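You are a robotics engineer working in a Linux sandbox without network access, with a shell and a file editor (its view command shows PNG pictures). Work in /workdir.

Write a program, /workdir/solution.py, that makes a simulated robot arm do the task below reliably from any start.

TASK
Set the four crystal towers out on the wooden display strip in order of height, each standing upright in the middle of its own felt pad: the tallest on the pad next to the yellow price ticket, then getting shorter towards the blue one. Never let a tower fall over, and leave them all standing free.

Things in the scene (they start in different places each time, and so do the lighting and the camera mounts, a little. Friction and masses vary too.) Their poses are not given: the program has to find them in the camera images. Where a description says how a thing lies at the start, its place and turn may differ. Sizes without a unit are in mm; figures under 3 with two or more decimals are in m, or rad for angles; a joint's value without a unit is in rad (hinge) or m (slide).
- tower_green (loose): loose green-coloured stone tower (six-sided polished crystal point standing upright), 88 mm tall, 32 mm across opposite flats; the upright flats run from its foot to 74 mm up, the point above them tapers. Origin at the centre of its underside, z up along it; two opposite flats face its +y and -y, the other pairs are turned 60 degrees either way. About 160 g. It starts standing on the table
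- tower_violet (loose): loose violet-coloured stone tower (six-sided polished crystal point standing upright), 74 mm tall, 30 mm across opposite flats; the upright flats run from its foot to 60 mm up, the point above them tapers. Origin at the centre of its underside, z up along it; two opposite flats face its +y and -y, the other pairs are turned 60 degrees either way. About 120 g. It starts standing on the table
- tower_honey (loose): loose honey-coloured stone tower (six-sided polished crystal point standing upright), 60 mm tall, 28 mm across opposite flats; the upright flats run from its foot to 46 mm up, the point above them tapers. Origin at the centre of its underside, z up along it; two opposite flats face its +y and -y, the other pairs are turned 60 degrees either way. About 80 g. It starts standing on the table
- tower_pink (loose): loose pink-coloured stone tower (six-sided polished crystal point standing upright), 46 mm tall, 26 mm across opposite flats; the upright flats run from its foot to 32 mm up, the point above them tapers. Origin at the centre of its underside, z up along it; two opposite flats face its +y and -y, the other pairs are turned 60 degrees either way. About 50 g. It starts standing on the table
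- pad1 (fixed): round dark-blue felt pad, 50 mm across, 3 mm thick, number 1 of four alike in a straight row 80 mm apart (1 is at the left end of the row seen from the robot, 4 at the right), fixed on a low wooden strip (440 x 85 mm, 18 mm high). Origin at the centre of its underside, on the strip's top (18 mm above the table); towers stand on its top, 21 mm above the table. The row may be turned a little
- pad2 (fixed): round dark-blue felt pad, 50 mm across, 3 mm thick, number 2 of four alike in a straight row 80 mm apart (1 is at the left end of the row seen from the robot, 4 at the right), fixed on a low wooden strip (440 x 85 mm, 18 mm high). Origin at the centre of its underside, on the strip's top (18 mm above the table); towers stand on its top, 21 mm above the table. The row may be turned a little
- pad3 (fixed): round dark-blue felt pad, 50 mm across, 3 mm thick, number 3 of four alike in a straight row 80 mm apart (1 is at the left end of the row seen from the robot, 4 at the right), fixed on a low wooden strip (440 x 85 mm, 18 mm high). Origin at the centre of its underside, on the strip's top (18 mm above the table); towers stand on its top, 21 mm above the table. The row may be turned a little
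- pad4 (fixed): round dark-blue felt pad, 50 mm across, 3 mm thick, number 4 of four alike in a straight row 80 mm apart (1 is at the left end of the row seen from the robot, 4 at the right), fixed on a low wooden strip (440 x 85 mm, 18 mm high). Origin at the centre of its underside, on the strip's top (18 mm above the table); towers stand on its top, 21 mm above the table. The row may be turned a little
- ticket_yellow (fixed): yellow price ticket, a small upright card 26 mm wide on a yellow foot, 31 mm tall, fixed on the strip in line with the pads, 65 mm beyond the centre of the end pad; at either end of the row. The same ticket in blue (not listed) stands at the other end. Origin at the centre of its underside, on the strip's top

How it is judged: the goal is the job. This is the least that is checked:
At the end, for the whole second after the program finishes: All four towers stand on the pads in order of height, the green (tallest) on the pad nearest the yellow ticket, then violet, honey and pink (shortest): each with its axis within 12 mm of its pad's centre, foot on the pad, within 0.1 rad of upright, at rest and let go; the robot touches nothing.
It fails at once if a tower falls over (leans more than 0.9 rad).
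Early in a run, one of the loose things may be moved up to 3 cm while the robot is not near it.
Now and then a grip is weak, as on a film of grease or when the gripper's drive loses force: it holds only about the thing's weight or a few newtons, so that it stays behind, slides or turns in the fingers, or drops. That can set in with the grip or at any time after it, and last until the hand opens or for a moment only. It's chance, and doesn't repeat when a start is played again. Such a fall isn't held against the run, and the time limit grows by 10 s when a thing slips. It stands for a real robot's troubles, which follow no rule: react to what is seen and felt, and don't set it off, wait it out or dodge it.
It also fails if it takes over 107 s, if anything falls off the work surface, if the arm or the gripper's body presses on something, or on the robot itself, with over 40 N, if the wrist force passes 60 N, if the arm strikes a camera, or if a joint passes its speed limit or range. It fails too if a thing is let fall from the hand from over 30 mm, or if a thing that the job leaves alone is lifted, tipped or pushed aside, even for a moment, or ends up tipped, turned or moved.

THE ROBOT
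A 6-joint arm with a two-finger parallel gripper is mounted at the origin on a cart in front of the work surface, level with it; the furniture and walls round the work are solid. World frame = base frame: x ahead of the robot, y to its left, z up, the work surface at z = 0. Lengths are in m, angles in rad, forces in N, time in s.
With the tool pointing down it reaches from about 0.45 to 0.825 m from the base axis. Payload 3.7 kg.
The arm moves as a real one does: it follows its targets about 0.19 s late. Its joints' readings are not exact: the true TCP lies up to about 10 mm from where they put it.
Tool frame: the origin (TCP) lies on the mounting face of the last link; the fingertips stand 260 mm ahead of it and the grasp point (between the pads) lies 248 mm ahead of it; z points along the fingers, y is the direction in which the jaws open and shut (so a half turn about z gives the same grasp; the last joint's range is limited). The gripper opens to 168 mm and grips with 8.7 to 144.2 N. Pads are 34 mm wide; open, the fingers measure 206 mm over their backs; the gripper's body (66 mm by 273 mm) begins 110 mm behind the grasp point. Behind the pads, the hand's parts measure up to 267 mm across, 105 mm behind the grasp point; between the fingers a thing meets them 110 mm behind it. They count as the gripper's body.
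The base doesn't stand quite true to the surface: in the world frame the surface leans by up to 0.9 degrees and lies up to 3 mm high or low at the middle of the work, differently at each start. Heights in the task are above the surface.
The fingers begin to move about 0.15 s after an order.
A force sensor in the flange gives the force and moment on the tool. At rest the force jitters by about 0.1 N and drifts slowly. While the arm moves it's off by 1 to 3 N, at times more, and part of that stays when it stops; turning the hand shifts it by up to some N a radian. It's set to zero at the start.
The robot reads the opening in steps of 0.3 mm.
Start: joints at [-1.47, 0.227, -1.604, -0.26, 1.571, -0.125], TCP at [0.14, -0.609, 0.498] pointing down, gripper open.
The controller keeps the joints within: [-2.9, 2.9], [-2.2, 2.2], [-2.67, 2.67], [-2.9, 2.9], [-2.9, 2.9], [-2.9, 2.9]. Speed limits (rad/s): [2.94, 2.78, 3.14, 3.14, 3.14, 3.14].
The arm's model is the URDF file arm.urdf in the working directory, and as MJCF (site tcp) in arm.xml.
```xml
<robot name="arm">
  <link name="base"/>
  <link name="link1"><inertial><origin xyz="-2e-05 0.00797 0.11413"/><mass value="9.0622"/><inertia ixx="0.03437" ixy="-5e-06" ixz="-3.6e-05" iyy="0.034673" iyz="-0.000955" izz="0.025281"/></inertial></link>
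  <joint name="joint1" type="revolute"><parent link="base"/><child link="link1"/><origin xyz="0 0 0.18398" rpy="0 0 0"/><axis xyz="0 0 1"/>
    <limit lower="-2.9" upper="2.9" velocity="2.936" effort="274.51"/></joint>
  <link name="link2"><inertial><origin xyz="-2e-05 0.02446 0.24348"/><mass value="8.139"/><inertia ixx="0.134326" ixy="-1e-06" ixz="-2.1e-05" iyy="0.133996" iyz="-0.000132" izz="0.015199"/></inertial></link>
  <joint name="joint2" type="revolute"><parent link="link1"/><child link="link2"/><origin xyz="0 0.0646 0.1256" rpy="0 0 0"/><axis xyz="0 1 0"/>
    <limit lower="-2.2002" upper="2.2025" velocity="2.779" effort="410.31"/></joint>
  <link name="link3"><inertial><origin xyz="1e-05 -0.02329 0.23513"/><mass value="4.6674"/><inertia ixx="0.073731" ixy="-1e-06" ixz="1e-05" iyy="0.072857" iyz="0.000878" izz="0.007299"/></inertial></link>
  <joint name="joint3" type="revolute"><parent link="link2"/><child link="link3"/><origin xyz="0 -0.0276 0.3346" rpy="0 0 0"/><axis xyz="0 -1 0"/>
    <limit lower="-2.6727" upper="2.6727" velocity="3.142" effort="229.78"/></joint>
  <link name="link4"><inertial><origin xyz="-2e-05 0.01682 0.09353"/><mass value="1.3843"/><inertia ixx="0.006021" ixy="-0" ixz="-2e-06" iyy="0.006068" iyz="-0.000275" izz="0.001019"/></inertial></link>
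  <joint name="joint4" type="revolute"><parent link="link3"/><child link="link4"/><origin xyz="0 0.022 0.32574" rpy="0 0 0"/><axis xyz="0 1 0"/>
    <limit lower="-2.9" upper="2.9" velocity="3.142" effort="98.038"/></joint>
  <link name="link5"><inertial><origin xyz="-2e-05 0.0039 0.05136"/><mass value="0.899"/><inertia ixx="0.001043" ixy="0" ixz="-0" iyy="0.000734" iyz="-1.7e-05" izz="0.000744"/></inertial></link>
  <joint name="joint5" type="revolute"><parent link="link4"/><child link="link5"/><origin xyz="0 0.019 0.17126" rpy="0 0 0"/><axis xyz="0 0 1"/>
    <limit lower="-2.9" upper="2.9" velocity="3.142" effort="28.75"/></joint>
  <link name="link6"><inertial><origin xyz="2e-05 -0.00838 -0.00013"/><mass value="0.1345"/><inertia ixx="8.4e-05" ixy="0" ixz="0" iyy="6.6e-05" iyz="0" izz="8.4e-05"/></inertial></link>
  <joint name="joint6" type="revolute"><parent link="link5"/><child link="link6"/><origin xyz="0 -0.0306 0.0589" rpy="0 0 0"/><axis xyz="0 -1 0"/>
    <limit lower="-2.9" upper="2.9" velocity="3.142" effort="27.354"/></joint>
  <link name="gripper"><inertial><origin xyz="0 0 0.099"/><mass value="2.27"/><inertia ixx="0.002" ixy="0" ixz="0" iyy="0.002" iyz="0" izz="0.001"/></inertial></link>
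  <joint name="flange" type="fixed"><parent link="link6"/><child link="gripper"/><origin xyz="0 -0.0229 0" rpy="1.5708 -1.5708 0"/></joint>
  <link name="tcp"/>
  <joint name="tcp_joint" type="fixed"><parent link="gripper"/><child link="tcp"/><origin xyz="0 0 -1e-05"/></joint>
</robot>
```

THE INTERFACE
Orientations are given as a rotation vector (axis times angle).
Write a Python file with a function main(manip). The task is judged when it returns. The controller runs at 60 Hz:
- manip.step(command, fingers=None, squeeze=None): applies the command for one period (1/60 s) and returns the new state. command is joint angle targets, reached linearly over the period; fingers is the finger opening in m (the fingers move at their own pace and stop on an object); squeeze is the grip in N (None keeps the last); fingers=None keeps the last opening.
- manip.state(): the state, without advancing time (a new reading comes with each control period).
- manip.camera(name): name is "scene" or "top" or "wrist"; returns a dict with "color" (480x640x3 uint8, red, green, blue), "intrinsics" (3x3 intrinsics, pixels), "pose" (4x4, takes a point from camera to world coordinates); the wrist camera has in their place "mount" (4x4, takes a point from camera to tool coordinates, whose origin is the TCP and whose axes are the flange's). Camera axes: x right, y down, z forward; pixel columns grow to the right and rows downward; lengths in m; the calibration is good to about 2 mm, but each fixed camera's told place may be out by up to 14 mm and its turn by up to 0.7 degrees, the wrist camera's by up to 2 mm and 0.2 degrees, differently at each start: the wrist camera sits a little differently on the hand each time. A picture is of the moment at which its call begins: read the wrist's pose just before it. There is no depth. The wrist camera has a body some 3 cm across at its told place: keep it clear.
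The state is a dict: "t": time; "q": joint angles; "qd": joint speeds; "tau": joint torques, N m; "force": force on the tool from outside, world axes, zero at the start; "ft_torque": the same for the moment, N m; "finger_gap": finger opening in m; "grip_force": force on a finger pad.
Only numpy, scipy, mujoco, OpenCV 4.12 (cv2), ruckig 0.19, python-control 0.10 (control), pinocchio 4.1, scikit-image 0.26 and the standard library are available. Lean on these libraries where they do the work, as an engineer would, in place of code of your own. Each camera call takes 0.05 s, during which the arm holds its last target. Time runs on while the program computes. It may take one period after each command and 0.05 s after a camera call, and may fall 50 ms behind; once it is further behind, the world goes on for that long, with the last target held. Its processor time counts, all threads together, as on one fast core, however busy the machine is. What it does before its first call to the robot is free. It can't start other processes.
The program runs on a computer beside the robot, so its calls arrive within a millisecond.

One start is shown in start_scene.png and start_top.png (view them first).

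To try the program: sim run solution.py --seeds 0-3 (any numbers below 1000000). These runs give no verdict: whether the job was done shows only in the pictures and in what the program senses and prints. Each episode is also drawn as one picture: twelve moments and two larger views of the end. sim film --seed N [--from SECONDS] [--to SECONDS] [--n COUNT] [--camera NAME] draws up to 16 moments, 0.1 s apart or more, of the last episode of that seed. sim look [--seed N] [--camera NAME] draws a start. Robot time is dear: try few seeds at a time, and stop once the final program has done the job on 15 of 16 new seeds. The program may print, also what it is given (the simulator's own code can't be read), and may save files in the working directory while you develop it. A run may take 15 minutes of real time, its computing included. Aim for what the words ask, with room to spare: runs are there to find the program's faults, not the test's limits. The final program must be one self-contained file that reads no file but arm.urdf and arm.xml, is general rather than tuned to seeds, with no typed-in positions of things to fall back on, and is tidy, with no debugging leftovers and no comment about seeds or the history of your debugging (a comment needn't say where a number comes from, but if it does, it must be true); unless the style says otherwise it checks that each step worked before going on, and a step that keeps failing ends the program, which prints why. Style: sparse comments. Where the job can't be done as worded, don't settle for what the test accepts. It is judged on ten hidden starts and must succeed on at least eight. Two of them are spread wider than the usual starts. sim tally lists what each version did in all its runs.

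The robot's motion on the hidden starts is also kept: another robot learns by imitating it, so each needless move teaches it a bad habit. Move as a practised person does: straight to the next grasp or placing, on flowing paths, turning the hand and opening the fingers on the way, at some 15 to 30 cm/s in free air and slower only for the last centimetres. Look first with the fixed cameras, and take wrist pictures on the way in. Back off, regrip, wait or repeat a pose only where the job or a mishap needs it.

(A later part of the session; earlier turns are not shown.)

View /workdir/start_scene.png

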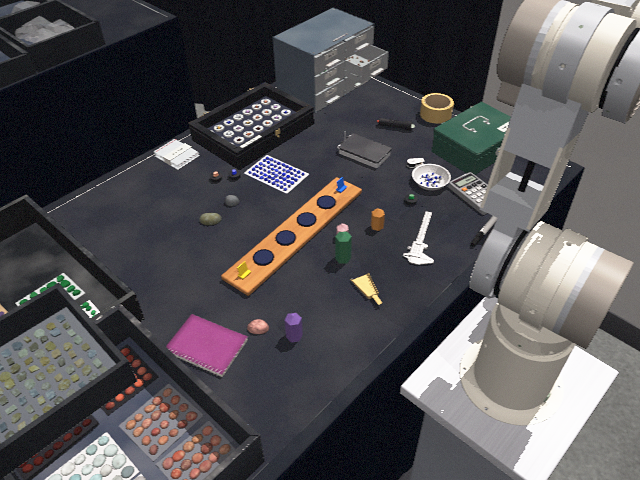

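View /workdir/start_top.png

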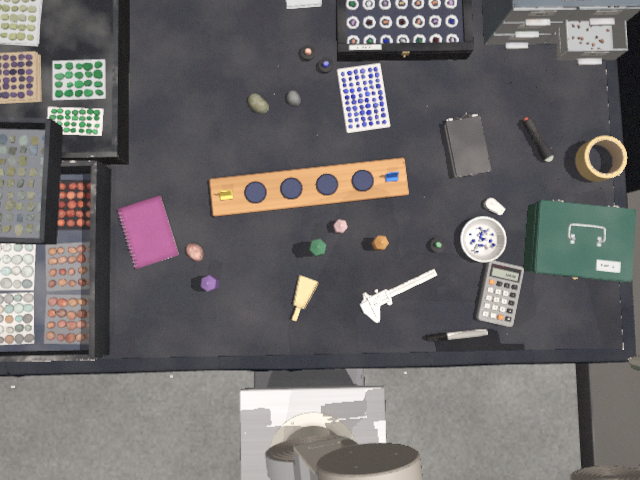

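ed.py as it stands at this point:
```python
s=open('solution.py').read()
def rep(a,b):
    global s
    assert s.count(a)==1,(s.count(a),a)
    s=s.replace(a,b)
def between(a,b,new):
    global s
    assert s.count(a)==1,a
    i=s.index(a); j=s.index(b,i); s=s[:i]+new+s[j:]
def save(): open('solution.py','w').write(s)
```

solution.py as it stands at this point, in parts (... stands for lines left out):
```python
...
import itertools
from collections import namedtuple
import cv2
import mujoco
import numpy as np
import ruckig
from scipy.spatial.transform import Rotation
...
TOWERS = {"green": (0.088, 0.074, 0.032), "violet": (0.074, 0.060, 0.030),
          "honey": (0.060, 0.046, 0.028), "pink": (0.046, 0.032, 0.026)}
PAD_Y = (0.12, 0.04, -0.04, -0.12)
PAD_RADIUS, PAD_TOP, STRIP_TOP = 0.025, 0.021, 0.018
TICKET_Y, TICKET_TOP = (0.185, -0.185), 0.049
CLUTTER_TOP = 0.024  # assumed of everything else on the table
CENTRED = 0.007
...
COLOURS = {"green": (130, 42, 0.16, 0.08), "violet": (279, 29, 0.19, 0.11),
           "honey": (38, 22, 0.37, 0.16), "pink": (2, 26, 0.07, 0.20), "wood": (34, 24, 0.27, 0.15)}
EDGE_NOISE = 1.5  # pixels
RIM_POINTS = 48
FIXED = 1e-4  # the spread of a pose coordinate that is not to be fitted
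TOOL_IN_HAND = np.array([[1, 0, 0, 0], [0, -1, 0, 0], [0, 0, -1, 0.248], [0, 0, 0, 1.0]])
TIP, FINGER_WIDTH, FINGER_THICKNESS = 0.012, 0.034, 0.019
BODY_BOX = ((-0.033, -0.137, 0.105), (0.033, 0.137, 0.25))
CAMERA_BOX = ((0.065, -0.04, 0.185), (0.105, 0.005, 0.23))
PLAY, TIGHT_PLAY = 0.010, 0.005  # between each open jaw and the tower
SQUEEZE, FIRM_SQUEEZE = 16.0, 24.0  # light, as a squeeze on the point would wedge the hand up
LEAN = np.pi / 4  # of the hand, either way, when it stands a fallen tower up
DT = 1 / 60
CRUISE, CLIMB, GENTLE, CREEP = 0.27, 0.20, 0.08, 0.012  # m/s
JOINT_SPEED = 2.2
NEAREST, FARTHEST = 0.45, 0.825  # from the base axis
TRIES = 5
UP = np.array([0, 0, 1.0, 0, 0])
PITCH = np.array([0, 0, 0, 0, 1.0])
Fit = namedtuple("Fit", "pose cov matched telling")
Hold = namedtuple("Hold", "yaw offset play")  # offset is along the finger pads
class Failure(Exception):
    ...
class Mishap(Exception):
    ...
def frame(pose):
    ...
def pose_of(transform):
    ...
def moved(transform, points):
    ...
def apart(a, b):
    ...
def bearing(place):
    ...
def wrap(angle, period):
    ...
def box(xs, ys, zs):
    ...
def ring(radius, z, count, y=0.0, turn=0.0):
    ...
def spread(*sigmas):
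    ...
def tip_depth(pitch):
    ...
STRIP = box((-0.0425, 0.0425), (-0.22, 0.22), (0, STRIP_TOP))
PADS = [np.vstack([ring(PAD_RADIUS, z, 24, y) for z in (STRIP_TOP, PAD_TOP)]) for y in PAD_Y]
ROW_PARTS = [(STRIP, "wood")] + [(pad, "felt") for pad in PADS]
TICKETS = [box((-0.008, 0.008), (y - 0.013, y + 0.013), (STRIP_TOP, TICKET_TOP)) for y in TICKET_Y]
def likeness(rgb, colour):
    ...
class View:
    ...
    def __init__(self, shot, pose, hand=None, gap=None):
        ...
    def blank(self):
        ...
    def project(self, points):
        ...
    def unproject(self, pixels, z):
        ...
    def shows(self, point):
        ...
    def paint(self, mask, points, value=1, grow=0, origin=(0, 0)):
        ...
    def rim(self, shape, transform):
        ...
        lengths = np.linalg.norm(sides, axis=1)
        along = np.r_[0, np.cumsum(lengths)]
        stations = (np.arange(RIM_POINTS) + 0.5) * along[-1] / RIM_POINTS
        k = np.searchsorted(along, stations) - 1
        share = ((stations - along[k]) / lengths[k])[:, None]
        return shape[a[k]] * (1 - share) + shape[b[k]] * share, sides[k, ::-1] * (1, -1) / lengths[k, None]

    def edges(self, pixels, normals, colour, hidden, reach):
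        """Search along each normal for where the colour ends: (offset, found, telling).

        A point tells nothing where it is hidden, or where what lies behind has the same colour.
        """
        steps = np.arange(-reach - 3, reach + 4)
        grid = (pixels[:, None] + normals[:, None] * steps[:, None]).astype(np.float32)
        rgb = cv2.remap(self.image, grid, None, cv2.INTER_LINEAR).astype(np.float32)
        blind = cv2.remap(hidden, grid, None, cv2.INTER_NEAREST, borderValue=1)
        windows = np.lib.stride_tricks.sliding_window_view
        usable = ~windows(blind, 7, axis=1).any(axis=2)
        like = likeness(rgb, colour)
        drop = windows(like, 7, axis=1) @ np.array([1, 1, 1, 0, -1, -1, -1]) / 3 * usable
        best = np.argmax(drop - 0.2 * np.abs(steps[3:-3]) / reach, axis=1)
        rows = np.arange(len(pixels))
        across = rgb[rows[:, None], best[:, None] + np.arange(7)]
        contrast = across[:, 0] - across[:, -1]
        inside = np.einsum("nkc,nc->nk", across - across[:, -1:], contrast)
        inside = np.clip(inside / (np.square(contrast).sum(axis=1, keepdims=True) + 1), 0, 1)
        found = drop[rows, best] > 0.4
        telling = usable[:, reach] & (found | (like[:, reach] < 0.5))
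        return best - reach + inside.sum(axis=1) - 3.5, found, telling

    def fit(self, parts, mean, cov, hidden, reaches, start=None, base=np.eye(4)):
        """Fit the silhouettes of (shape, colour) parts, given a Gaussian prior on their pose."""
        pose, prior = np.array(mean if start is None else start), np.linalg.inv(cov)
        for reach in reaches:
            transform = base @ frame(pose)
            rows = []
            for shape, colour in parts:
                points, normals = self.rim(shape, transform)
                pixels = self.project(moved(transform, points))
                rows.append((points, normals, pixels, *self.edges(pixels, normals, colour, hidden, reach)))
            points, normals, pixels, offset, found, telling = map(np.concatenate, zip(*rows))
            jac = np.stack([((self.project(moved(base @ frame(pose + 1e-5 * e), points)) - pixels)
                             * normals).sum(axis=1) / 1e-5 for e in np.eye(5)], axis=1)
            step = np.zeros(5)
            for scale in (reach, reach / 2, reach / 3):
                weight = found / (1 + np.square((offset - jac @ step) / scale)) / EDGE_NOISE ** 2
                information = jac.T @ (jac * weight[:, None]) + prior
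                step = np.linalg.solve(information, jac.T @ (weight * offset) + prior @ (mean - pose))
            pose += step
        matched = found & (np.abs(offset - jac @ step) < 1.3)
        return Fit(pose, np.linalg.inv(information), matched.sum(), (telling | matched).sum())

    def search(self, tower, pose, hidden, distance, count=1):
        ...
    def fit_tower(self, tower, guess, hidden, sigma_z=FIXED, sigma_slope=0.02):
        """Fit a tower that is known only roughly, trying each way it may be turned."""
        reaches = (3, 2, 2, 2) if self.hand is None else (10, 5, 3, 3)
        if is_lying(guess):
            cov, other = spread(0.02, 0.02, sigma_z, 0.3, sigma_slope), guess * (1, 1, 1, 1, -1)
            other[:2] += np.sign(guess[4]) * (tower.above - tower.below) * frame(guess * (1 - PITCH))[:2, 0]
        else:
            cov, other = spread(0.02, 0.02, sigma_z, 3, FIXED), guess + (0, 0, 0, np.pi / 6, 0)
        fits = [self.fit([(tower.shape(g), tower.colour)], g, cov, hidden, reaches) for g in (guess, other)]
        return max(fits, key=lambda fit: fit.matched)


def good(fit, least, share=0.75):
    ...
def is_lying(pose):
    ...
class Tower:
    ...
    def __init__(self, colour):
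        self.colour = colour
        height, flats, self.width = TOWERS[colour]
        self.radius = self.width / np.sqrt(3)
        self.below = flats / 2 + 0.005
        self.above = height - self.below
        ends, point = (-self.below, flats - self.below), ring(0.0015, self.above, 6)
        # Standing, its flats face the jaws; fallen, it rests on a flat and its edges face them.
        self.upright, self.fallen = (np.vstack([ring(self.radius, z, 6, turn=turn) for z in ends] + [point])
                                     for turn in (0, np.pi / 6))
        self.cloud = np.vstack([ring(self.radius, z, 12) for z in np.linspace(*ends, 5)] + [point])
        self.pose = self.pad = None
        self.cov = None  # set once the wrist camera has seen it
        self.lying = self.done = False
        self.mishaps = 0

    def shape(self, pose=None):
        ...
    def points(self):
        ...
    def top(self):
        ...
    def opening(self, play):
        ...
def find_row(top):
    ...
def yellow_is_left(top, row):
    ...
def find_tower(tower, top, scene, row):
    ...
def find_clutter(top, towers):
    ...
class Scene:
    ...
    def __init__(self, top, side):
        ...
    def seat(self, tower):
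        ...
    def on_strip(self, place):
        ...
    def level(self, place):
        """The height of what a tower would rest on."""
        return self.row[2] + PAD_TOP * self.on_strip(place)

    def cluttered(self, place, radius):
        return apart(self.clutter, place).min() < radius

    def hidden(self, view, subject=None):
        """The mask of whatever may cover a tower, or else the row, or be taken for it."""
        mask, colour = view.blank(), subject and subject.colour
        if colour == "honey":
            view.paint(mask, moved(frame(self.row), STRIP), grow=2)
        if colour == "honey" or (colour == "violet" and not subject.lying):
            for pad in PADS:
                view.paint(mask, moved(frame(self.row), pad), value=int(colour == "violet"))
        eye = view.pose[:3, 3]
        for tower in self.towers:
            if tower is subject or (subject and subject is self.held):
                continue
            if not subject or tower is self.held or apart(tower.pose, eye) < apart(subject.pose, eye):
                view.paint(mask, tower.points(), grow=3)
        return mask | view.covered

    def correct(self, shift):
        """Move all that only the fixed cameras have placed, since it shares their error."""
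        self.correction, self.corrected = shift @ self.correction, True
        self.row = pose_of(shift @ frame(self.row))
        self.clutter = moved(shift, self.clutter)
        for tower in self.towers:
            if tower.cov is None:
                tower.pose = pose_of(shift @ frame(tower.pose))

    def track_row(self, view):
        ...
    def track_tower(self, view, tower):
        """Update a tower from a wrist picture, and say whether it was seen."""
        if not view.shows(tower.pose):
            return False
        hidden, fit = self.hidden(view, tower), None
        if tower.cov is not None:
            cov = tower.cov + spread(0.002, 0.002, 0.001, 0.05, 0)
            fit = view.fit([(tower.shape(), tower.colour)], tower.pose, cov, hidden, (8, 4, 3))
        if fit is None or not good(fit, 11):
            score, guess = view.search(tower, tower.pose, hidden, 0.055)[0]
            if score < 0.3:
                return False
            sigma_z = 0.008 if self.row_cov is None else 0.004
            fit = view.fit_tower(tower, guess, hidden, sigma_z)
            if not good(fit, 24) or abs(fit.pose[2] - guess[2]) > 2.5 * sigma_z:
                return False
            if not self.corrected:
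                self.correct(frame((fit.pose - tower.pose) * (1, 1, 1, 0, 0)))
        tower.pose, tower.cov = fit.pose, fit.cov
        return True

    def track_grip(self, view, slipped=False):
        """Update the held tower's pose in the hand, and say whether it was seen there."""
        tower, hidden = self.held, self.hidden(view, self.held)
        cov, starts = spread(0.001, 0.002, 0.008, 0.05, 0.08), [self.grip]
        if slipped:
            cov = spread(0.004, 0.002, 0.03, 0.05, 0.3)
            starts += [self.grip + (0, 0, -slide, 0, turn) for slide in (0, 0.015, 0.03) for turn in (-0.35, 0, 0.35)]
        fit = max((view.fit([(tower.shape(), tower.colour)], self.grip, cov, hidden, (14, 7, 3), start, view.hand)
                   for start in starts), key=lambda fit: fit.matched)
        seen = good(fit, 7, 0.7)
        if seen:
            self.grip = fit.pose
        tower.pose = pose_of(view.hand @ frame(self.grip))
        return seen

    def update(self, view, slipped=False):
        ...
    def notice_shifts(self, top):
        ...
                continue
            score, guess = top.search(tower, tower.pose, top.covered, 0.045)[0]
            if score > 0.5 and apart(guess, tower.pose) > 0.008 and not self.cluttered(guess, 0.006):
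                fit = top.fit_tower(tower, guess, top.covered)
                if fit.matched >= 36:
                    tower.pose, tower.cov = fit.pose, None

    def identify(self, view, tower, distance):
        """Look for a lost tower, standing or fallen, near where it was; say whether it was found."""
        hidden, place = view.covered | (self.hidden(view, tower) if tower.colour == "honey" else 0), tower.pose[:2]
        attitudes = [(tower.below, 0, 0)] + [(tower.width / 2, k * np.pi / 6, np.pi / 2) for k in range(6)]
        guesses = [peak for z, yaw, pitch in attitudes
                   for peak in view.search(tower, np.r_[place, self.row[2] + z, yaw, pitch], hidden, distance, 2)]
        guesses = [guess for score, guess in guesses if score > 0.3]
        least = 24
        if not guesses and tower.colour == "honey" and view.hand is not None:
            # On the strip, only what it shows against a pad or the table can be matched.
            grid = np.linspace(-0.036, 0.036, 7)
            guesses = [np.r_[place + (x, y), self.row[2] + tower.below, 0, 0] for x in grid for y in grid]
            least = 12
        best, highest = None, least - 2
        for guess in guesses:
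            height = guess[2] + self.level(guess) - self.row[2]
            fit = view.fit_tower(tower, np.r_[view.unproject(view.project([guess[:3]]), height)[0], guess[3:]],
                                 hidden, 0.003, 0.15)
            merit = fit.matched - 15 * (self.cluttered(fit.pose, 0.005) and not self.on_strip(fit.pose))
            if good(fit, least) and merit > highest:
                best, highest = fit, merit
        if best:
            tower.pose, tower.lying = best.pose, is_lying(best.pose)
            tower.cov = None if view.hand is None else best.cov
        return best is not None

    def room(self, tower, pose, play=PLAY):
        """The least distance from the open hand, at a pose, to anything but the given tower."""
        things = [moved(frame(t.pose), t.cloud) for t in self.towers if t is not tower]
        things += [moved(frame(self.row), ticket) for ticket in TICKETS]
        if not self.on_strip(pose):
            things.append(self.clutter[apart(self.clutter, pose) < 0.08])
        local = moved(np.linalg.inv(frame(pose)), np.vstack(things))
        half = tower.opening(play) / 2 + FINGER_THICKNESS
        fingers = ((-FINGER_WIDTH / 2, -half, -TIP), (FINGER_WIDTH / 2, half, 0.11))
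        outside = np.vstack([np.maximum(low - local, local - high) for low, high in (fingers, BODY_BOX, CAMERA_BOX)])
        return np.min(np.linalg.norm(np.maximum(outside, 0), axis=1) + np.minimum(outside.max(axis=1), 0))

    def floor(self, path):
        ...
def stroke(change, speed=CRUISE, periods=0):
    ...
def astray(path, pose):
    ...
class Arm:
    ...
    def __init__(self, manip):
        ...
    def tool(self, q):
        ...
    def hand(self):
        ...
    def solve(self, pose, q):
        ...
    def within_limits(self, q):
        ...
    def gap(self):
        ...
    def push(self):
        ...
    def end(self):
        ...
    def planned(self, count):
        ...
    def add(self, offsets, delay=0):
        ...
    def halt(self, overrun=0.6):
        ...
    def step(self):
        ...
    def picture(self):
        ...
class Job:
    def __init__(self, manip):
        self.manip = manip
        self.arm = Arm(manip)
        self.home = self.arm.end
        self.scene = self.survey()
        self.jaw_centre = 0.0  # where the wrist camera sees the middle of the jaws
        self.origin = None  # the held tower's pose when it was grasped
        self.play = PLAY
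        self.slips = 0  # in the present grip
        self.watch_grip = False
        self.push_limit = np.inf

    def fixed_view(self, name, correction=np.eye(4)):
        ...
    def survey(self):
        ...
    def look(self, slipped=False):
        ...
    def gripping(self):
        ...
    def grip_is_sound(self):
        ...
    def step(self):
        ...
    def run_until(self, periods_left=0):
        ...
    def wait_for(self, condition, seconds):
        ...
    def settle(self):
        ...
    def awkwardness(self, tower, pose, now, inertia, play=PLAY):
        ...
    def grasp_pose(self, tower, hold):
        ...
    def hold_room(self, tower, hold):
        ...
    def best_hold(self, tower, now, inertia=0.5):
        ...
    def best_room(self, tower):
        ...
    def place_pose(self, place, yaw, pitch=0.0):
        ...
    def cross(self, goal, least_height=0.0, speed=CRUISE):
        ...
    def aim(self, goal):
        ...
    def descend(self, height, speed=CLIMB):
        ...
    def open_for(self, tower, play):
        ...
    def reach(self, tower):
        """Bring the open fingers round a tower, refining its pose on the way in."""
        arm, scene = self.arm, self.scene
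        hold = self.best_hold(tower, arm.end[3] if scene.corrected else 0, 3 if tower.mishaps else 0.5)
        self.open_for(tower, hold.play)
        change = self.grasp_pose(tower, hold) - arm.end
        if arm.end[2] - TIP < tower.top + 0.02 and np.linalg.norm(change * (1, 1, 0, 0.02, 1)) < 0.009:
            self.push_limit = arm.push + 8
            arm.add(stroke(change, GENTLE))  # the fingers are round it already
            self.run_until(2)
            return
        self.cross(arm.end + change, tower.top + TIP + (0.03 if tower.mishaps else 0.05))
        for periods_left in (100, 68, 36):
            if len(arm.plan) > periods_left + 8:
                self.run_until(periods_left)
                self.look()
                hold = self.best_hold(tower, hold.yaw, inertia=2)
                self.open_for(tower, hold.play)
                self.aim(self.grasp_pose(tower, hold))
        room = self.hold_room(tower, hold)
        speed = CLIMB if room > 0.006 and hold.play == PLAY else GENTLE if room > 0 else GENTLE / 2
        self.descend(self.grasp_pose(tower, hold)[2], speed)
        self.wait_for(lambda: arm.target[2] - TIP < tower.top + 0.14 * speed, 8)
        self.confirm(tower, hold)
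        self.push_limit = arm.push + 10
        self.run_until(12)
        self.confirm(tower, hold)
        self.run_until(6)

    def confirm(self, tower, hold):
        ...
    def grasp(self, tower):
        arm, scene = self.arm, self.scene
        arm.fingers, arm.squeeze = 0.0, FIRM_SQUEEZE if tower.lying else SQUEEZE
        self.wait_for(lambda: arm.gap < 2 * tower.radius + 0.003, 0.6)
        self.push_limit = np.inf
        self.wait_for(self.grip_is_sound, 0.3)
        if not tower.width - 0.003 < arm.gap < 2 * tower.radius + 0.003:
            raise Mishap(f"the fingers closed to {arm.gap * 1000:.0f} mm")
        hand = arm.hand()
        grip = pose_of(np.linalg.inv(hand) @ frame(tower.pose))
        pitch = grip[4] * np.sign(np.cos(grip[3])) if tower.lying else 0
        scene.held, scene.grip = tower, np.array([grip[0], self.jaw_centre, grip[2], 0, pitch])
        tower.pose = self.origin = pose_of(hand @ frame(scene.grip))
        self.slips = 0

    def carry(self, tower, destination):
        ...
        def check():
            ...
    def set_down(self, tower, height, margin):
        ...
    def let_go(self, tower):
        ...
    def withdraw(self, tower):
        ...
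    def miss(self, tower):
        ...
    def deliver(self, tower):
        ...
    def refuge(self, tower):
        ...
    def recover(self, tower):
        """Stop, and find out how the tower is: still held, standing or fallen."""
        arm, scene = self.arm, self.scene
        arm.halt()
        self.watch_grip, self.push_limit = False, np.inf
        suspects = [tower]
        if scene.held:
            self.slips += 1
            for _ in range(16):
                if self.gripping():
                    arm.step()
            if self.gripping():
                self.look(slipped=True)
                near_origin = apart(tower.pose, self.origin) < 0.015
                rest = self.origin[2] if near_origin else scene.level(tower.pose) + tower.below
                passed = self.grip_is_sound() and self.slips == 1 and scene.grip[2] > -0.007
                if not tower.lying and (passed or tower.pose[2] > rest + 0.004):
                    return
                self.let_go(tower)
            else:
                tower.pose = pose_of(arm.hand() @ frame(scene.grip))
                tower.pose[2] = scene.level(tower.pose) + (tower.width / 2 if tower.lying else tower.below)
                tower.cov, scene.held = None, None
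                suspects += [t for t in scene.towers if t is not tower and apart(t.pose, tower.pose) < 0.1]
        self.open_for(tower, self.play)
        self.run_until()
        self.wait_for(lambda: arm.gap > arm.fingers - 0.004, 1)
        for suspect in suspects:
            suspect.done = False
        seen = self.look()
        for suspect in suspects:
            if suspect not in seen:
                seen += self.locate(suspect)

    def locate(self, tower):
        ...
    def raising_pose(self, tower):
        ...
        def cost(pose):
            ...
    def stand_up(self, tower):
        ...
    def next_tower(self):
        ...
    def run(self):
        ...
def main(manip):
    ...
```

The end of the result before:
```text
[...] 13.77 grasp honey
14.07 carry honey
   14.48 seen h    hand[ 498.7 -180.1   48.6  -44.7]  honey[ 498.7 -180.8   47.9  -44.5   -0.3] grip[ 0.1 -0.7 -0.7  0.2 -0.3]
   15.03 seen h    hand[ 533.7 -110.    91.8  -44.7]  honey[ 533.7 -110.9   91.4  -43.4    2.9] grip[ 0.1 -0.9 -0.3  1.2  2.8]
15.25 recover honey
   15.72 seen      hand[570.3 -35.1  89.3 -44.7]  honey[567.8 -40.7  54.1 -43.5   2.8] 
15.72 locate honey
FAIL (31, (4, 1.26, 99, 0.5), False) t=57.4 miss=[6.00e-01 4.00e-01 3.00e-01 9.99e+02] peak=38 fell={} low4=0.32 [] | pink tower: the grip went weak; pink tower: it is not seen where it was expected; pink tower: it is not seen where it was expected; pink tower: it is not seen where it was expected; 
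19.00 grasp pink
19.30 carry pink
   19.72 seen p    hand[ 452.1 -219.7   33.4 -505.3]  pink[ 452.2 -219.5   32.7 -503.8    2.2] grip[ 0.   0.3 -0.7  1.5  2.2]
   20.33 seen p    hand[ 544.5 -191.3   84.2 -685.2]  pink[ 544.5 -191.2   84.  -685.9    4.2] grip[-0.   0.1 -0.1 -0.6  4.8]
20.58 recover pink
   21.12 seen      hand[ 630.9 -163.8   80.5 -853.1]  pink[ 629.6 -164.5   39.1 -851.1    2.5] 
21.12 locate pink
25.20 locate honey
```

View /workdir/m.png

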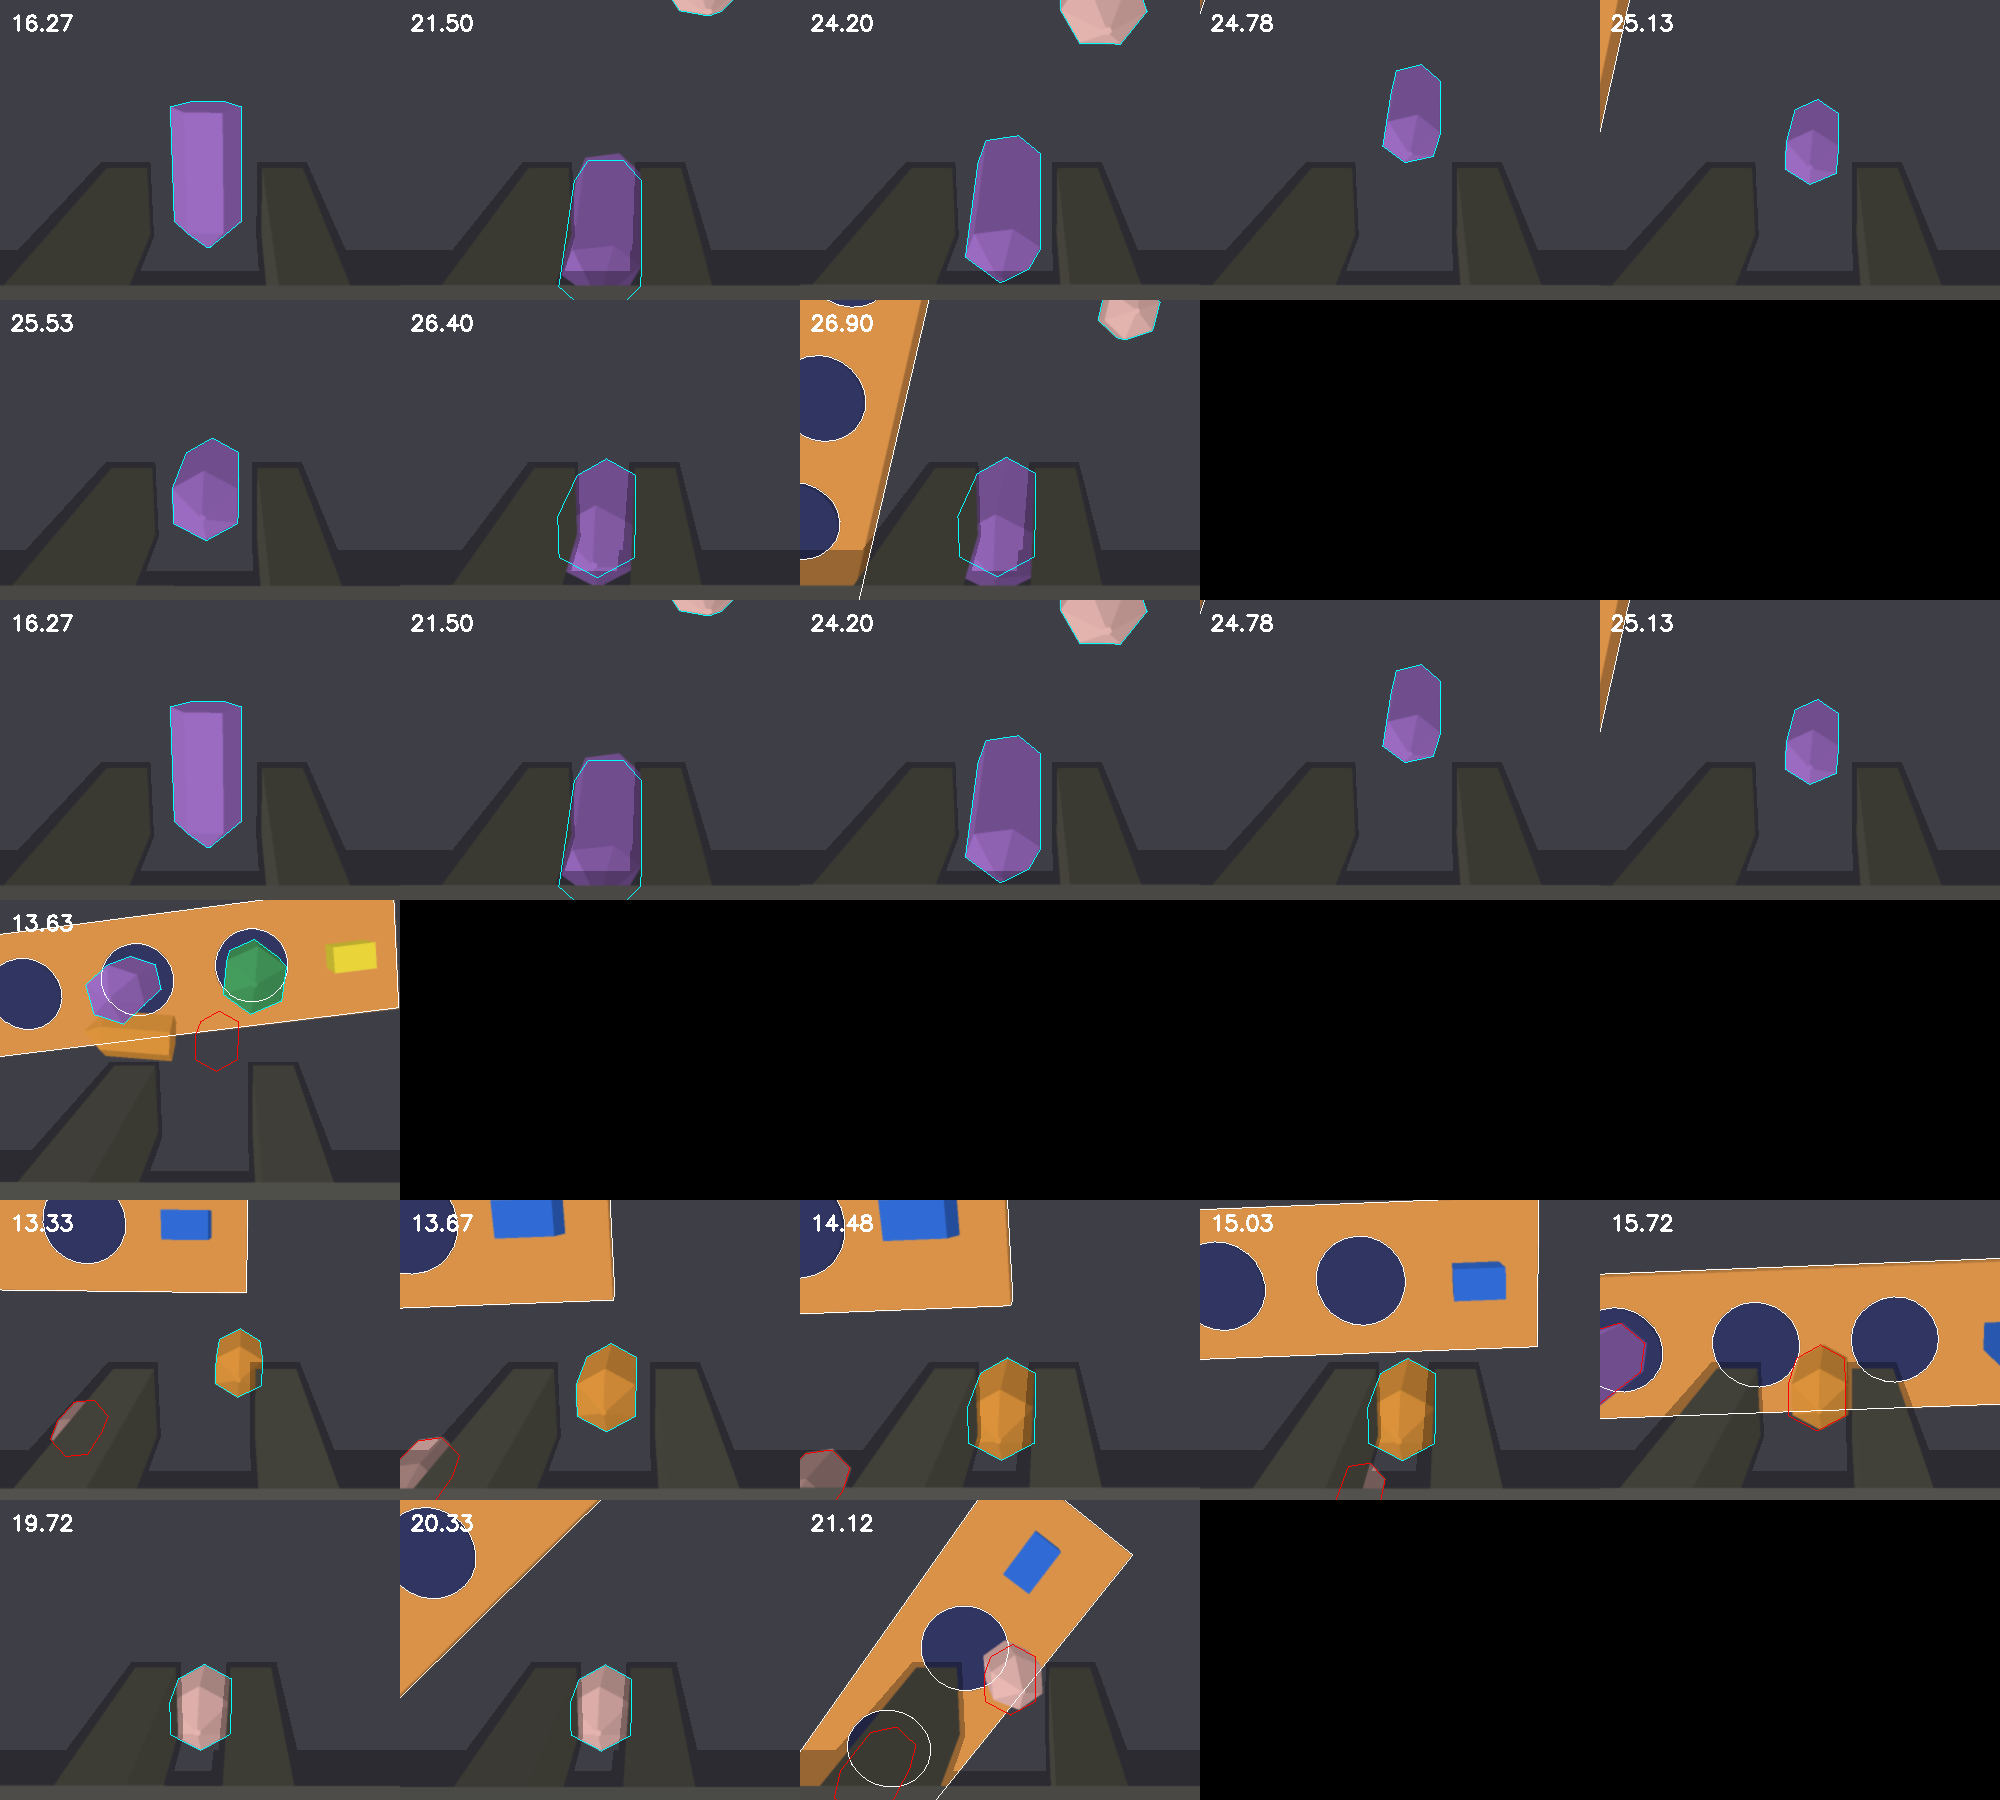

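```bash
cd /workdir; export OMP_NUM_THREADS=1 OPENBLAS_NUM_THREADS=1; python - <<'E'
from ed import *
rep("def edges(self, pixels, normals, colour, hidden, reach):","def edges(self, pixels, normals, colour, hidden, reach, loose):")
rep('''or where what lies behind has the same colour.
''','''or where what lies behind has the same colour;
        but a loose search also takes a mere change of shade for an edge.
''')
rep('''        drop = windows(like, 7, axis=1) @ np.array([1, 1, 1, 0, -1, -1, -1]) / 3 * usable
''','''        falling = np.array([1, 1, 1, 0, -1, -1, -1]) / 3
        drop = windows(like, 7, axis=1) @ falling
        if loose:
            shade = np.linalg.norm(windows(rgb, 7, axis=1) @ falling, axis=2)
            drop = np.maximum(drop, like[:, 1:-5] * np.tanh(shade / 20) * 0.7)
        drop *= usable
''')
rep("hidden, reaches, start=None, base=np.eye(4)):","hidden, reaches, start=None, base=np.eye(4), loose=False):")
rep("                rows.append((points, normals, pixels, *self.edges(pixels, normals, colour, hidden, reach)))","                rows.append((points, normals, pixels, *self.edges(pixels, normals, colour, hidden, reach, loose)))")
rep("(np.abs(offset - jac @ step) < 1.3)","(np.abs(offset - jac @ step) < (2.2 if loose else 1.3))")
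rep("        fits = [self.fit([(tower.shape(g), tower.colour)], g, cov, hidden, reaches) for g in (guess, other)]\n","        loose = tower.dropped and self.hand is not None\n        fits = [self.fit([(tower.shape(g), tower.colour)], g, cov, hidden, reaches, loose=loose) for g in (guess, other)]\n")
rep("        self.lying = self.done = False\n","        self.dropped = False  # then it may lean a little, or be on the strip, which honey resembles\n        self.lying = self.done = False\n")
between("    def hidden(self, view, subject=None):","    def correct(self",'''    def hidden(self, view, subject=None):
        """The mask of whatever may cover a tower, or else the row."""
        mask, eye = view.covered.copy(), view.pose[:3, 3]
        for tower in self.towers:
            if tower is subject or (subject and subject is self.held):
                continue
            if not subject or tower is self.held or apart(tower.pose, eye) < apart(subject.pose, eye):
                view.paint(mask, tower.points(), grow=3)
        return mask

    def lookalike(self, view, tower):
        """The mask of the wood, for the honey tower, or of the pads, for the violet one."""
        mask = view.blank()
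        if tower.colour == "honey":
            view.paint(mask, moved(frame(self.row), STRIP), grow=2)
        if tower.colour in ("honey", "violet"):
            for pad in PADS:
                view.paint(mask, moved(frame(self.row), pad), value=int(tower.colour == "violet"))
        return mask

''')
between("        hidden, fit = self.hidden(view, tower), None","            if not self.corrected:",'''        hidden, fit = self.hidden(view, tower), None
        doubtful = hidden | self.lookalike(view, tower)
        if not tower.dropped:
            hidden = doubtful
        if tower.cov is not None:
            cov = tower.cov + spread(0.002, 0.002, 0.001, 0.05, 0)
            fit = view.fit([(tower.shape(), tower.colour)], tower.pose, cov, hidden, (8, 4, 3), loose=tower.dropped)
        if fit is None or not good(fit, 11):
            score, guess = view.search(tower, tower.pose, doubtful, 0.055)[0]
            if score < 0.3:
                if not tower.dropped:
                    return False
                guess = tower.pose
            sigma_z = 0.008 if self.row_cov is None else 0.004
            fit = view.fit_tower(tower, guess, hidden, sigma_z)
            if not good(fit, 24) or abs(fit.pose[2] - guess[2]) > 2.5 * sigma_z:
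                return False
''')
between("        tower, hidden = self.held, self.hidden(view, self.held)","        tower.pose = pose_of(view.hand @",'''        tower = self.held
        hidden = view.covered | self.lookalike(view, tower)

        def fit_from(start, cov):
            return view.fit([(tower.shape(), tower.colour)], self.grip, cov, hidden, (14, 7, 3), start, view.hand)

        fit = fit_from(self.grip, spread(0.001, 0.002, 0.008, 0.05, 0.06))
        if slipped and not good(fit, 7, 0.85):
            fit = max((fit_from(self.grip + (0, 0, -slide, 0, turn), spread(0.003, 0.002, 0.03, 0.05, 0.2))
                       for slide in (0, 0.015, 0.03) for turn in (-0.3, 0, 0.3)), key=lambda fit: fit.matched)
        seen = good(fit, 7, 0.7)
        if seen:
            self.grip = fit.pose
''')
between("    def identify(self","        if best:",'''    def identify(self, view, tower, distance):
        """Look for a lost tower, standing or fallen, near where it was; say whether it was found."""
        place, hidden = tower.pose[:2], view.covered | self.lookalike(view, tower)
        attitudes = [(self.row[2] + tower.below, 0, 0)]
        attitudes += [(self.row[2] + tower.width / 2, k * np.pi / 6, np.pi / 2) for k in range(6)]
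        guesses = [guess for attitude in attitudes
                   for score, guess in view.search(tower, np.r_[place, attitude], hidden, distance, 2) if score > 0.2]
        best = self.best_guess(view, tower, guesses)
        if best is None and tower.dropped and view.hand is not None:
            grid = np.linspace(-0.056, 0.056, 8)
            spots = [place + (x, y) for x in grid for y in grid]
            best = self.best_guess(view, tower, [np.r_[spot, attitude] for spot in spots for attitude in attitudes])
''')
rep("    def room(self, tower, pose,",'''    def best_guess(self, view, tower, guesses):
        """The best fit from guesses made at table height, or None."""
        best, highest = None, 25
        for guess in guesses:
            height = guess[2] + self.level(guess) - self.row[2]
            guess = np.r_[view.unproject(view.project([guess[:3]]), height)[0], guess[3:]]
            fit = view.fit_tower(tower, guess, view.covered, 0.003, 0.15)
            merit = fit.matched - 15 * (self.cluttered(fit.pose, 0.005) and not self.on_strip(fit.pose))
            if good(fit, 24, 0.8) and merit > highest:
                best, highest = fit, merit
        return best

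    def room(self, tower, pose,''')
rep("tower.cov, scene.held = None, None","tower.cov, tower.dropped, scene.held = None, True, None")
rep("        self.slips = 0\n\n    def carry","        self.slips, tower.dropped = 0, False\n\n    def carry")
rep('''        arm, scene = self.arm, self.scene
        place = tower.pose[:2] *''','''        arm, scene = self.arm, self.scene
        tower.dropped = True
        place = tower.pose[:2] *''')
rep("self.dropped = False  # then it may lean a little, or be on the strip, which honey resembles","self.dropped = False  # or lost from sight: it may lean a little, or be on the strip")
save()
E
python mkdev.py; python mock.py drop 0 40 | grep -v "^ok.*peak=[1-5]. .*\[\] | [a-z]* tower: the grip went weak$" | cut -c1-420
```

```bash
cd /workdir; export OMP_NUM_THREADS=1 OPENBLAS_NUM_THREADS=1; python mock.py any 100 160 | sed 's/low4=[0-9.]* //; s/ tower//g' | cut -c1-300
```

```text
ok   (0, (1, 0.98, 99, 0.5), False) t=51.3 miss=[0.5 0.7 0.6 0.8] peak=42 fell={'green': 6.5} low4=0.23 [] | green tower: the grip went weak; green tower: it is not seen where it was laid; green tower: it is not seen where it was laid
ok   (3, (2, 0.71, 99, 0.5), False) t=45.5 miss=[0.2 0.4 0.5 0.5] peak=177 fell={'violet': 8.7} low4=0.30 [] | violet tower: the grip went weak; violet tower: it is not seen where it was laid
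FAIL (6, (3, 0.98, 99, 0.5), False) t=23.8 miss=[2.000e-01 6.000e-01 9.990e+02 1.095e+02] peak=3325 fell={'honey': 16.4} low4=0.33 ['a hits strip @22.7'] | honey tower: the grip went weak; honey tower: it slipped out of the fingers; honey tower: the fingers came down on something; honey tower: the fingers came down on something; honey tower: the fingers came down on something; honey tower: the fingers came down on so
ok   (8, (2, 1.15, 99, 0.5), False) t=41.1 miss=[0.1 0.5 0.5 0. ] peak=45 fell={'violet': 10.2} low4=0.24 [] | violet tower: the grip went weak; violet tower: it is not seen where it was expected
ok   (12, (3, 1.12, 99, 0.5), False) t=47.7 miss=[0.2 0.3 0.4 0.4] peak=82 fell={'honey': 15.9} low4=0.24 [] | honey tower: the grip went weak; honey tower: it is not seen standing where it was set down; honey tower: it slipped out of the fingers; honey tower: it slipped out of the fingers
ok   (15, (3, 0.99, 99, 0.5), False) t=31.9 miss=[0.5 0.3 0.6 0.6] peak=50 fell={} low4=0.32 [] | honey tower: the grip went weak; honey tower: it is not seen where it was expected; honey tower: it is not seen where it was laid
ok   (16, (3, 0.85, 99, 0.5), False) t=32.8 miss=[0.3 0.3 0.5 0.3] peak=53 fell={'honey': 14.3} low4=0.32 [] | honey tower: the grip went weak; honey tower: it slipped out of the fingers; honey tower: it or its neighbour is not where the hand was aimed; honey tower: it is not seen where it was laid
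FAIL (17, (4, 1.16, 99, 0.5), False) t=25.5 miss=[2.00e-01 4.00e-01 4.00e-01 9.99e+02] peak=4778 fell={'pink': 20.5} low4=0.32 ['a hits strip @24.0'] | pink tower: the grip went weak; pink tower: the fingers came down on something; pink tower: the fingers came down on something; pink tower: the fingers came down on something; pink tower: the fingers came down on something; pink tower: the fingers came down on somethi
ok   (19, (2, 0.82, 99, 0.5), False) t=24.4 miss=[0.4 1.7 0.5 0.5] peak=36 fell={} low4=0.32 [] | violet tower: the grip went weak; violet tower: it slipped out of the fingers
FAIL (20, (4, 0.73, 99, 0.5), False) t=26.5 miss=[3.00e-01 7.00e-01 4.00e-01 9.99e+02] peak=4796 fell={'pink': 21.6} low4=0.32 ['b hits strip @25.0'] | pink tower: the grip went weak; pink tower: the fingers came down on something; pink tower: the fingers came down on something; pink tower: the fingers came down on something; pink tower: the fingers came down on something; pink tower: the fingers came down on somethi
ok   (22, (4, 1.23, 99, 0.5), False) t=69.1 miss=[0.7 0.6 0.6 0.4] peak=575 fell={'pink': 22.2} low4=0.23 ['b hits table @48.9', 'a hits table @49.0'] | pink tower: the grip went weak; pink tower: it is not seen standing where it was set down; pink tower: it is not seen standing where it was set down
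FAIL (25, (3, 1.0, 99, 0.5), False) t=62.7 miss=[7.000e-01 6.000e-01 9.990e+02 4.059e+02] peak=58 fell={'honey': 15.5} low4=0.24 [] | honey tower: the grip went weak; honey tower: it is not seen standing where it was set down; honey tower: it slipped out of the fingers; honey tower: it or its neighbour is not where the hand was aimed; honey tower: it is not seen standing where it was set down; honey tower: it slipped
FAIL (26, (3, 0.98, 99, 0.5), False) t=19.9 miss=[6.00e-01 6.00e-01 9.99e+02 1.79e+02] peak=2734 fell={'honey': 13.3} low4=0.33 ['a hits strip @18.6'] | honey tower: the grip went weak; honey tower: the fingers came down on something; honey tower: the fingers came down on something; honey tower: the fingers came down on something; honey tower: the fingers came down on something; honey tower: the fingers came down on 
FAIL (29, (3, 1.16, 99, 0.5), False) t=20.6 miss=[3.000e-01 7.000e-01 9.990e+02 1.387e+02] peak=45 fell={} low4=0.33 [] | honey tower: the grip went weak; stopped: the honey tower is lost
ok   (31, (4, 1.26, 99, 0.5), False) t=31.2 miss=[0.6 0.3 0.4 2.1] peak=36 fell={} low4=0.32 [] | pink tower: the grip went weak; pink tower: it is not seen where it was expected; pink tower: it is not seen where it was expected
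ok   (33, (3, 1.2, 99, 0.5), False) t=45.6 miss=[0.5 0.4 0.6 0.8] peak=40 fell={'honey': 14.9} low4=0.23 [] | honey tower: the grip went weak; honey tower: it is not seen standing where it was set down; honey tower: it is not seen where it was laid
ok   (35, (1, 0.8, 99, 0.5), False) t=28.2 miss=[0.3 0.3 0.4 0.3] peak=417 fell={} low4=0.32 [] | green tower: the grip went weak
ok   (36, (2, 1.14, 99, 0.5), False) t=54.3 miss=[0.3 0.5 0.4 0.1] peak=46 fell={'violet': 10.4} low4=0.24 [] | violet tower: the grip went weak; violet tower: it is not seen standing where it was set down
FAIL (39, (3, 0.88, 99, 0.5), False) t=42.0 miss=[2.000e-01 5.000e-01 9.990e+02 1.103e+02] peak=299 fell={'honey': 19.0} low4=0.23 ['a hits table @28.9'] | honey tower: the grip went weak; honey tower: it slipped out of the fingers; honey tower: it slipped out of the fingers; honey tower: it is not seen where it was expected; honey tower: it is not seen standing where it was set down; honey tower: it slipped out of t
33 of 40
```

```text
ok   (100, (2, 0.0, 0.15, 0.6), False) t=23.1 miss=[0.3 0.3 0.5 0.3] peak=36 fell={} [] | violet: the grip went weak
ok   (101, (1, 1.79, 99.0, 2.0), False) t=21.2 miss=[0.2 0.3 0.4 0.4] peak=36 fell={} [] | 
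ok   (102, (2, 0.12, 99.0, 0.85), False) t=24.7 miss=[0.3 0.4 0.2 0.6] peak=38 fell={} [] | violet: the grip went weak
ok   (103, (2, 0.0, 0.07, 0.6), False) t=24.0 miss=[0.3 0.6 0.6 0.6] peak=36 fell={} [] | violet: the grip went weak
ok   (104, (4, 0.0, 0.07, 1.1), False) t=23.9 miss=[0.3 0.7 0.6 0.2] peak=59 fell={} [] | pink: the grip went weak
ok   (105, (4, 1.16, 0.07, 1.0), False) t=25.2 miss=[0.3 0.4 0.4 0.6] peak=41 fell={} [] | pink: the grip went weak
ok   (106, (2, 0.4, 0.15, 0.85), False) t=22.7 miss=[0.1 0.9 0.5 0.6] peak=36 fell={} [] | violet: the grip went weak
ok   (107, (4, 0.37, 0.07, 1.1), False) t=24.8 miss=[0.3 0.4 0.5 0.6] peak=36 fell={} [] | 
ok   (108, (4, 1.34, 99.0, 1.1), False) t=26.2 miss=[0.3 0.3 0.5 0.7] peak=36 fell={} [] | pink: the grip went weak
ok   (109, (3, 0.49, 99.0, 1.1), False) t=26.5 miss=[0.2 0.5 0.5 0.7] peak=36 fell={} [] | honey: the grip went weak
ok   (110, (3, 1.23, 99.0, 0.6), False) t=27.4 miss=[0.5 0.5 0.3 0.4] peak=36 fell={} [] | honey: the grip went weak
ok   (111, (4, 1.06, 99.0, 1.1), False) t=25.1 miss=[0.2 0.4 0.6 0.4] peak=35 fell={} [] | pink: the grip went weak; pink: it slipped out of the fingers
ok   (112, (1, 1.18, 0.15, 1.0), False) t=23.9 miss=[0.2 0.4 0.5 0.5] peak=39 fell={} [] | green: the grip went weak
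ok   (113, (4, 1.98, 0.07, 1.1), False) t=24.2 miss=[0.5 0.3 0.5 0.7] peak=53 fell={} [] | pink: it slipped out of the fingers
ok   (114, (1, 0.0, 99.0, 1.1), False) t=22.0 miss=[0.4 0.5 0.6 0.6] peak=39 fell={} [] | green: the grip went weak
ok   (115, (1, 0.0, 0.07, 0.6), False) t=22.3 miss=[0.4 0.2 0.4 0.5] peak=36 fell={} [] | green: the grip went weak
ok   (116, (1, 1.18, 99.0, 2.0), False) t=23.3 miss=[0.2 0.4 0.9 0.5] peak=36 fell={} [] | green: the grip went weak
ok   (117, (4, 1.61, 99.0, 0.85), False) t=21.7 miss=[0.5 0.3 0.6 1. ] peak=30 fell={} [] | pink: the grip went weak
ok   (118, (4, 1.89, 99.0, 0.6), False) t=22.7 miss=[0.5 0.5 0.6 2. ] peak=92 fell={} [] | pink: the grip went weak
FAIL (119, (4, 2.0, 0.15, 0.6), False) t=27.7 miss=[3.00e-01 5.00e-01 6.00e-01 9.99e+02] peak=4795 fell={'pink': 23.0} ['b hits strip @26.2'] | pink: the grip went weak; pink: the fingers came down on something; pink: the fingers came down on something; pink: the fingers came down on something; pink
ok   (120, (3, 0.0, 99.0, 1.1), False) t=22.9 miss=[0.4 0.4 0.2 0.5] peak=26 fell={} [] | honey: the grip went weak
ok   (121, (1, 0.0, 0.15, 1.0), False) t=25.2 miss=[0.1 0.4 0.3 0.6] peak=37 fell={} [] | green: the grip went weak
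ok   (122, (4, 1.61, 0.07, 0.6), False) t=25.1 miss=[0.4 0.7 0.4 0.8] peak=40 fell={} [] | pink: it slid in the fingers
ok   (123, (2, 0.66, 99.0, 1.0), False) t=26.3 miss=[0.5 1.  0.8 0.3] peak=37 fell={} [] | violet: the grip went weak
ok   (124, (4, 0.0, 0.07, 1.0), False) t=54.2 miss=[0.4 0.5 0.4 0.5] peak=46 fell={'pink': 19.9} [] | pink: the grip went weak; pink: it is not seen standing where it was set down
ok   (125, (3, 1.32, 99.0, 2.0), False) t=28.0 miss=[0.4 0.4 0.5 0.6] peak=26 fell={} [] | honey: the grip went weak
ok   (126, (1, 0.0, 99.0, 1.1), False) t=22.4 miss=[0.4 0.5 0.4 0.7] peak=28 fell={} [] | green: the grip went weak
ok   (127, (1, 0.17, 0.07, 1.0), False) t=24.2 miss=[0.5 0.6 0.4 0.6] peak=38 fell={} [] | green: the grip went weak
ok   (128, (3, 0.32, 99.0, 0.6), False) t=24.6 miss=[0.6 0.4 0.6 0.6] peak=38 fell={} [] | honey: the grip went weak
ok   (129, (4, 1.62, 0.07, 2.0), False) t=21.3 miss=[0.3 0.7 0.4 1. ] peak=38 fell={} [] | pink: the grip went weak
ok   (130, (3, 0.0, 0.15, 1.1), False) t=23.0 miss=[0.4 0.4 0.7 0.3] peak=30 fell={} [] | honey: the grip went weak
ok   (131, (2, 0.04, 99.0, 0.6), False) t=28.4 miss=[0.4 0.9 0.6 0.7] peak=39 fell={} [] | violet: the grip went weak
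ok   (132, (4, 0.0, 99.0, 2.0), False) t=22.3 miss=[0.4 0.3 0.8 0.4] peak=37 fell={} [] | pink: the grip went weak
ok   (133, (4, 2.2, 0.15, 1.0), False) t=22.6 miss=[0.3 0.3 0.5 0.7] peak=38 fell={} [] | 
ok   (134, (3, 0.76, 0.15, 1.0), False) t=23.6 miss=[0.7 0.5 0.4 0.4] peak=29 fell={} [] | honey: the grip went weak
ok   (135, (4, 0.98, 99.0, 1.0), False) t=27.8 miss=[0.5 0.6 0.5 0.4] peak=39 fell={} [] | pink: the grip went weak
ok   (136, (2, 1.81, 0.15, 1.1), False) t=20.7 miss=[0.3 0.4 0.3 0.3] peak=37 fell={} [] | 
ok   (137, (4, 0.0, 0.15, 1.0), False) t=22.1 miss=[0.3 0.6 0.5 1.1] peak=36 fell={} [] | pink: the grip went weak
ok   (138, (2, 1.28, 99.0, 0.6), False) t=40.3 miss=[0.9 0.5 0.3 0.6] peak=53 fell={'violet': 10.8} [] | violet: the grip went weak
ok   (139, (2, 0.43, 0.15, 0.6), False) t=26.4 miss=[0.6 0.5 0.6 0.9] peak=42 fell={} [] | violet: the grip went weak
ok   (140, (4, 0.0, 0.07, 1.0), False) t=23.2 miss=[0.3 0.5 0.4 1. ] peak=36 fell={} [] | pink: the grip went weak
ok   (141, (3, 0.0, 99.0, 1.1), False) t=25.2 miss=[0.3 0.2 0.3 0.5] peak=35 fell={} [] | honey: the grip went weak
ok   (142, (1, 0.0, 0.15, 1.0), False) t=22.6 miss=[0.6 0.3 0.5 0.9] peak=38 fell={} [] | green: the grip went weak
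ok   (143, (2, 0.14, 0.15, 0.85), False) t=20.7 miss=[0.2 0.5 0.5 0.6] peak=37 fell={} [] | violet: the grip went weak
ok   (144, (2, 1.86, 0.07, 1.1), False) t=24.2 miss=[0.4 0.3 0.4 0.5] peak=36 fell={} [] | violet: the grip went weak
ok   (145, (1, 0.38, 0.15, 0.85), False) t=26.1 miss=[0.4 0.4 0.5 0.3] peak=37 fell={} [] | green: the grip went weak
ok   (146, (1, 2.09, 0.07, 0.6), False) t=22.5 miss=[0.4 0.5 0.4 0.6] peak=36 fell={} [] | 
ok   (147, (2, 1.55, 0.15, 0.85), False) t=28.3 miss=[0.5 0.7 0.6 0.8] peak=36 fell={} [] | violet: the grip went weak
ok   (148, (1, 0.48, 0.07, 2.0), False) t=23.0 miss=[0.4 0.3 0.5 0.5] peak=36 fell={} [] | green: the grip went weak
ok   (149, (4, 1.79, 99.0, 2.0), False) t=23.3 miss=[0.5 0.7 0.4 0.5] peak=36 fell={} [] | pink: the grip went weak
ok   (150, (4, 1.33, 99.0, 1.0), False) t=22.0 miss=[0.3 0.5 0.7 5.9] peak=46 fell={} [] | pink: the grip went weak
ok   (151, (3, 1.32, 99.0, 0.85), False) t=26.3 miss=[0.4 0.5 0.6 0.5] peak=36 fell={} [] | honey: the grip went weak
ok   (152, (4, 0.0, 0.07, 0.6), False) t=27.0 miss=[0.4 1.  0.3 0.6] peak=37 fell={} [] | violet: it is not seen standing where it was set down; honey: the grip went weak
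ok   (153, (1, 0.0, 0.07, 1.0), False) t=25.7 miss=[0.1 0.4 0.3 0.2] peak=33 fell={} [] | green: the grip went weak
ok   (154, (1, 0.06, 99.0, 0.85), False) t=23.9 miss=[0.2 0.5 0.5 0.1] peak=37 fell={} [] | green: the grip went weak
ok   (155, (2, 1.77, 0.07, 2.0), False) t=23.9 miss=[0.3 0.4 0.6 0.3] peak=37 fell={} [] | violet: the grip went weak
ok   (156, (2, 1.64, 0.07, 0.85), False) t=23.9 miss=[0.3 0.3 0.5 0.4] peak=36 fell={} [] | violet: the grip went weak
ok   (157, (2, 1.45, 0.07, 0.85), False) t=22.4 miss=[0.3 0.3 0.3 0.4] peak=37 fell={} [] | violet: the grip went weak
ok   (158, (3, 0.0, 0.15, 0.6), False) t=25.7 miss=[0.5 0.2 0.6 0.5] peak=34 fell={} [] | honey: the grip went weak
ok   (159, (2, 1.37, 0.07, 1.1), False) t=25.1 miss=[0.3 0.5 0.4 0.3] peak=37 fell={} [] | violet: the grip went weak
59 of 60
```

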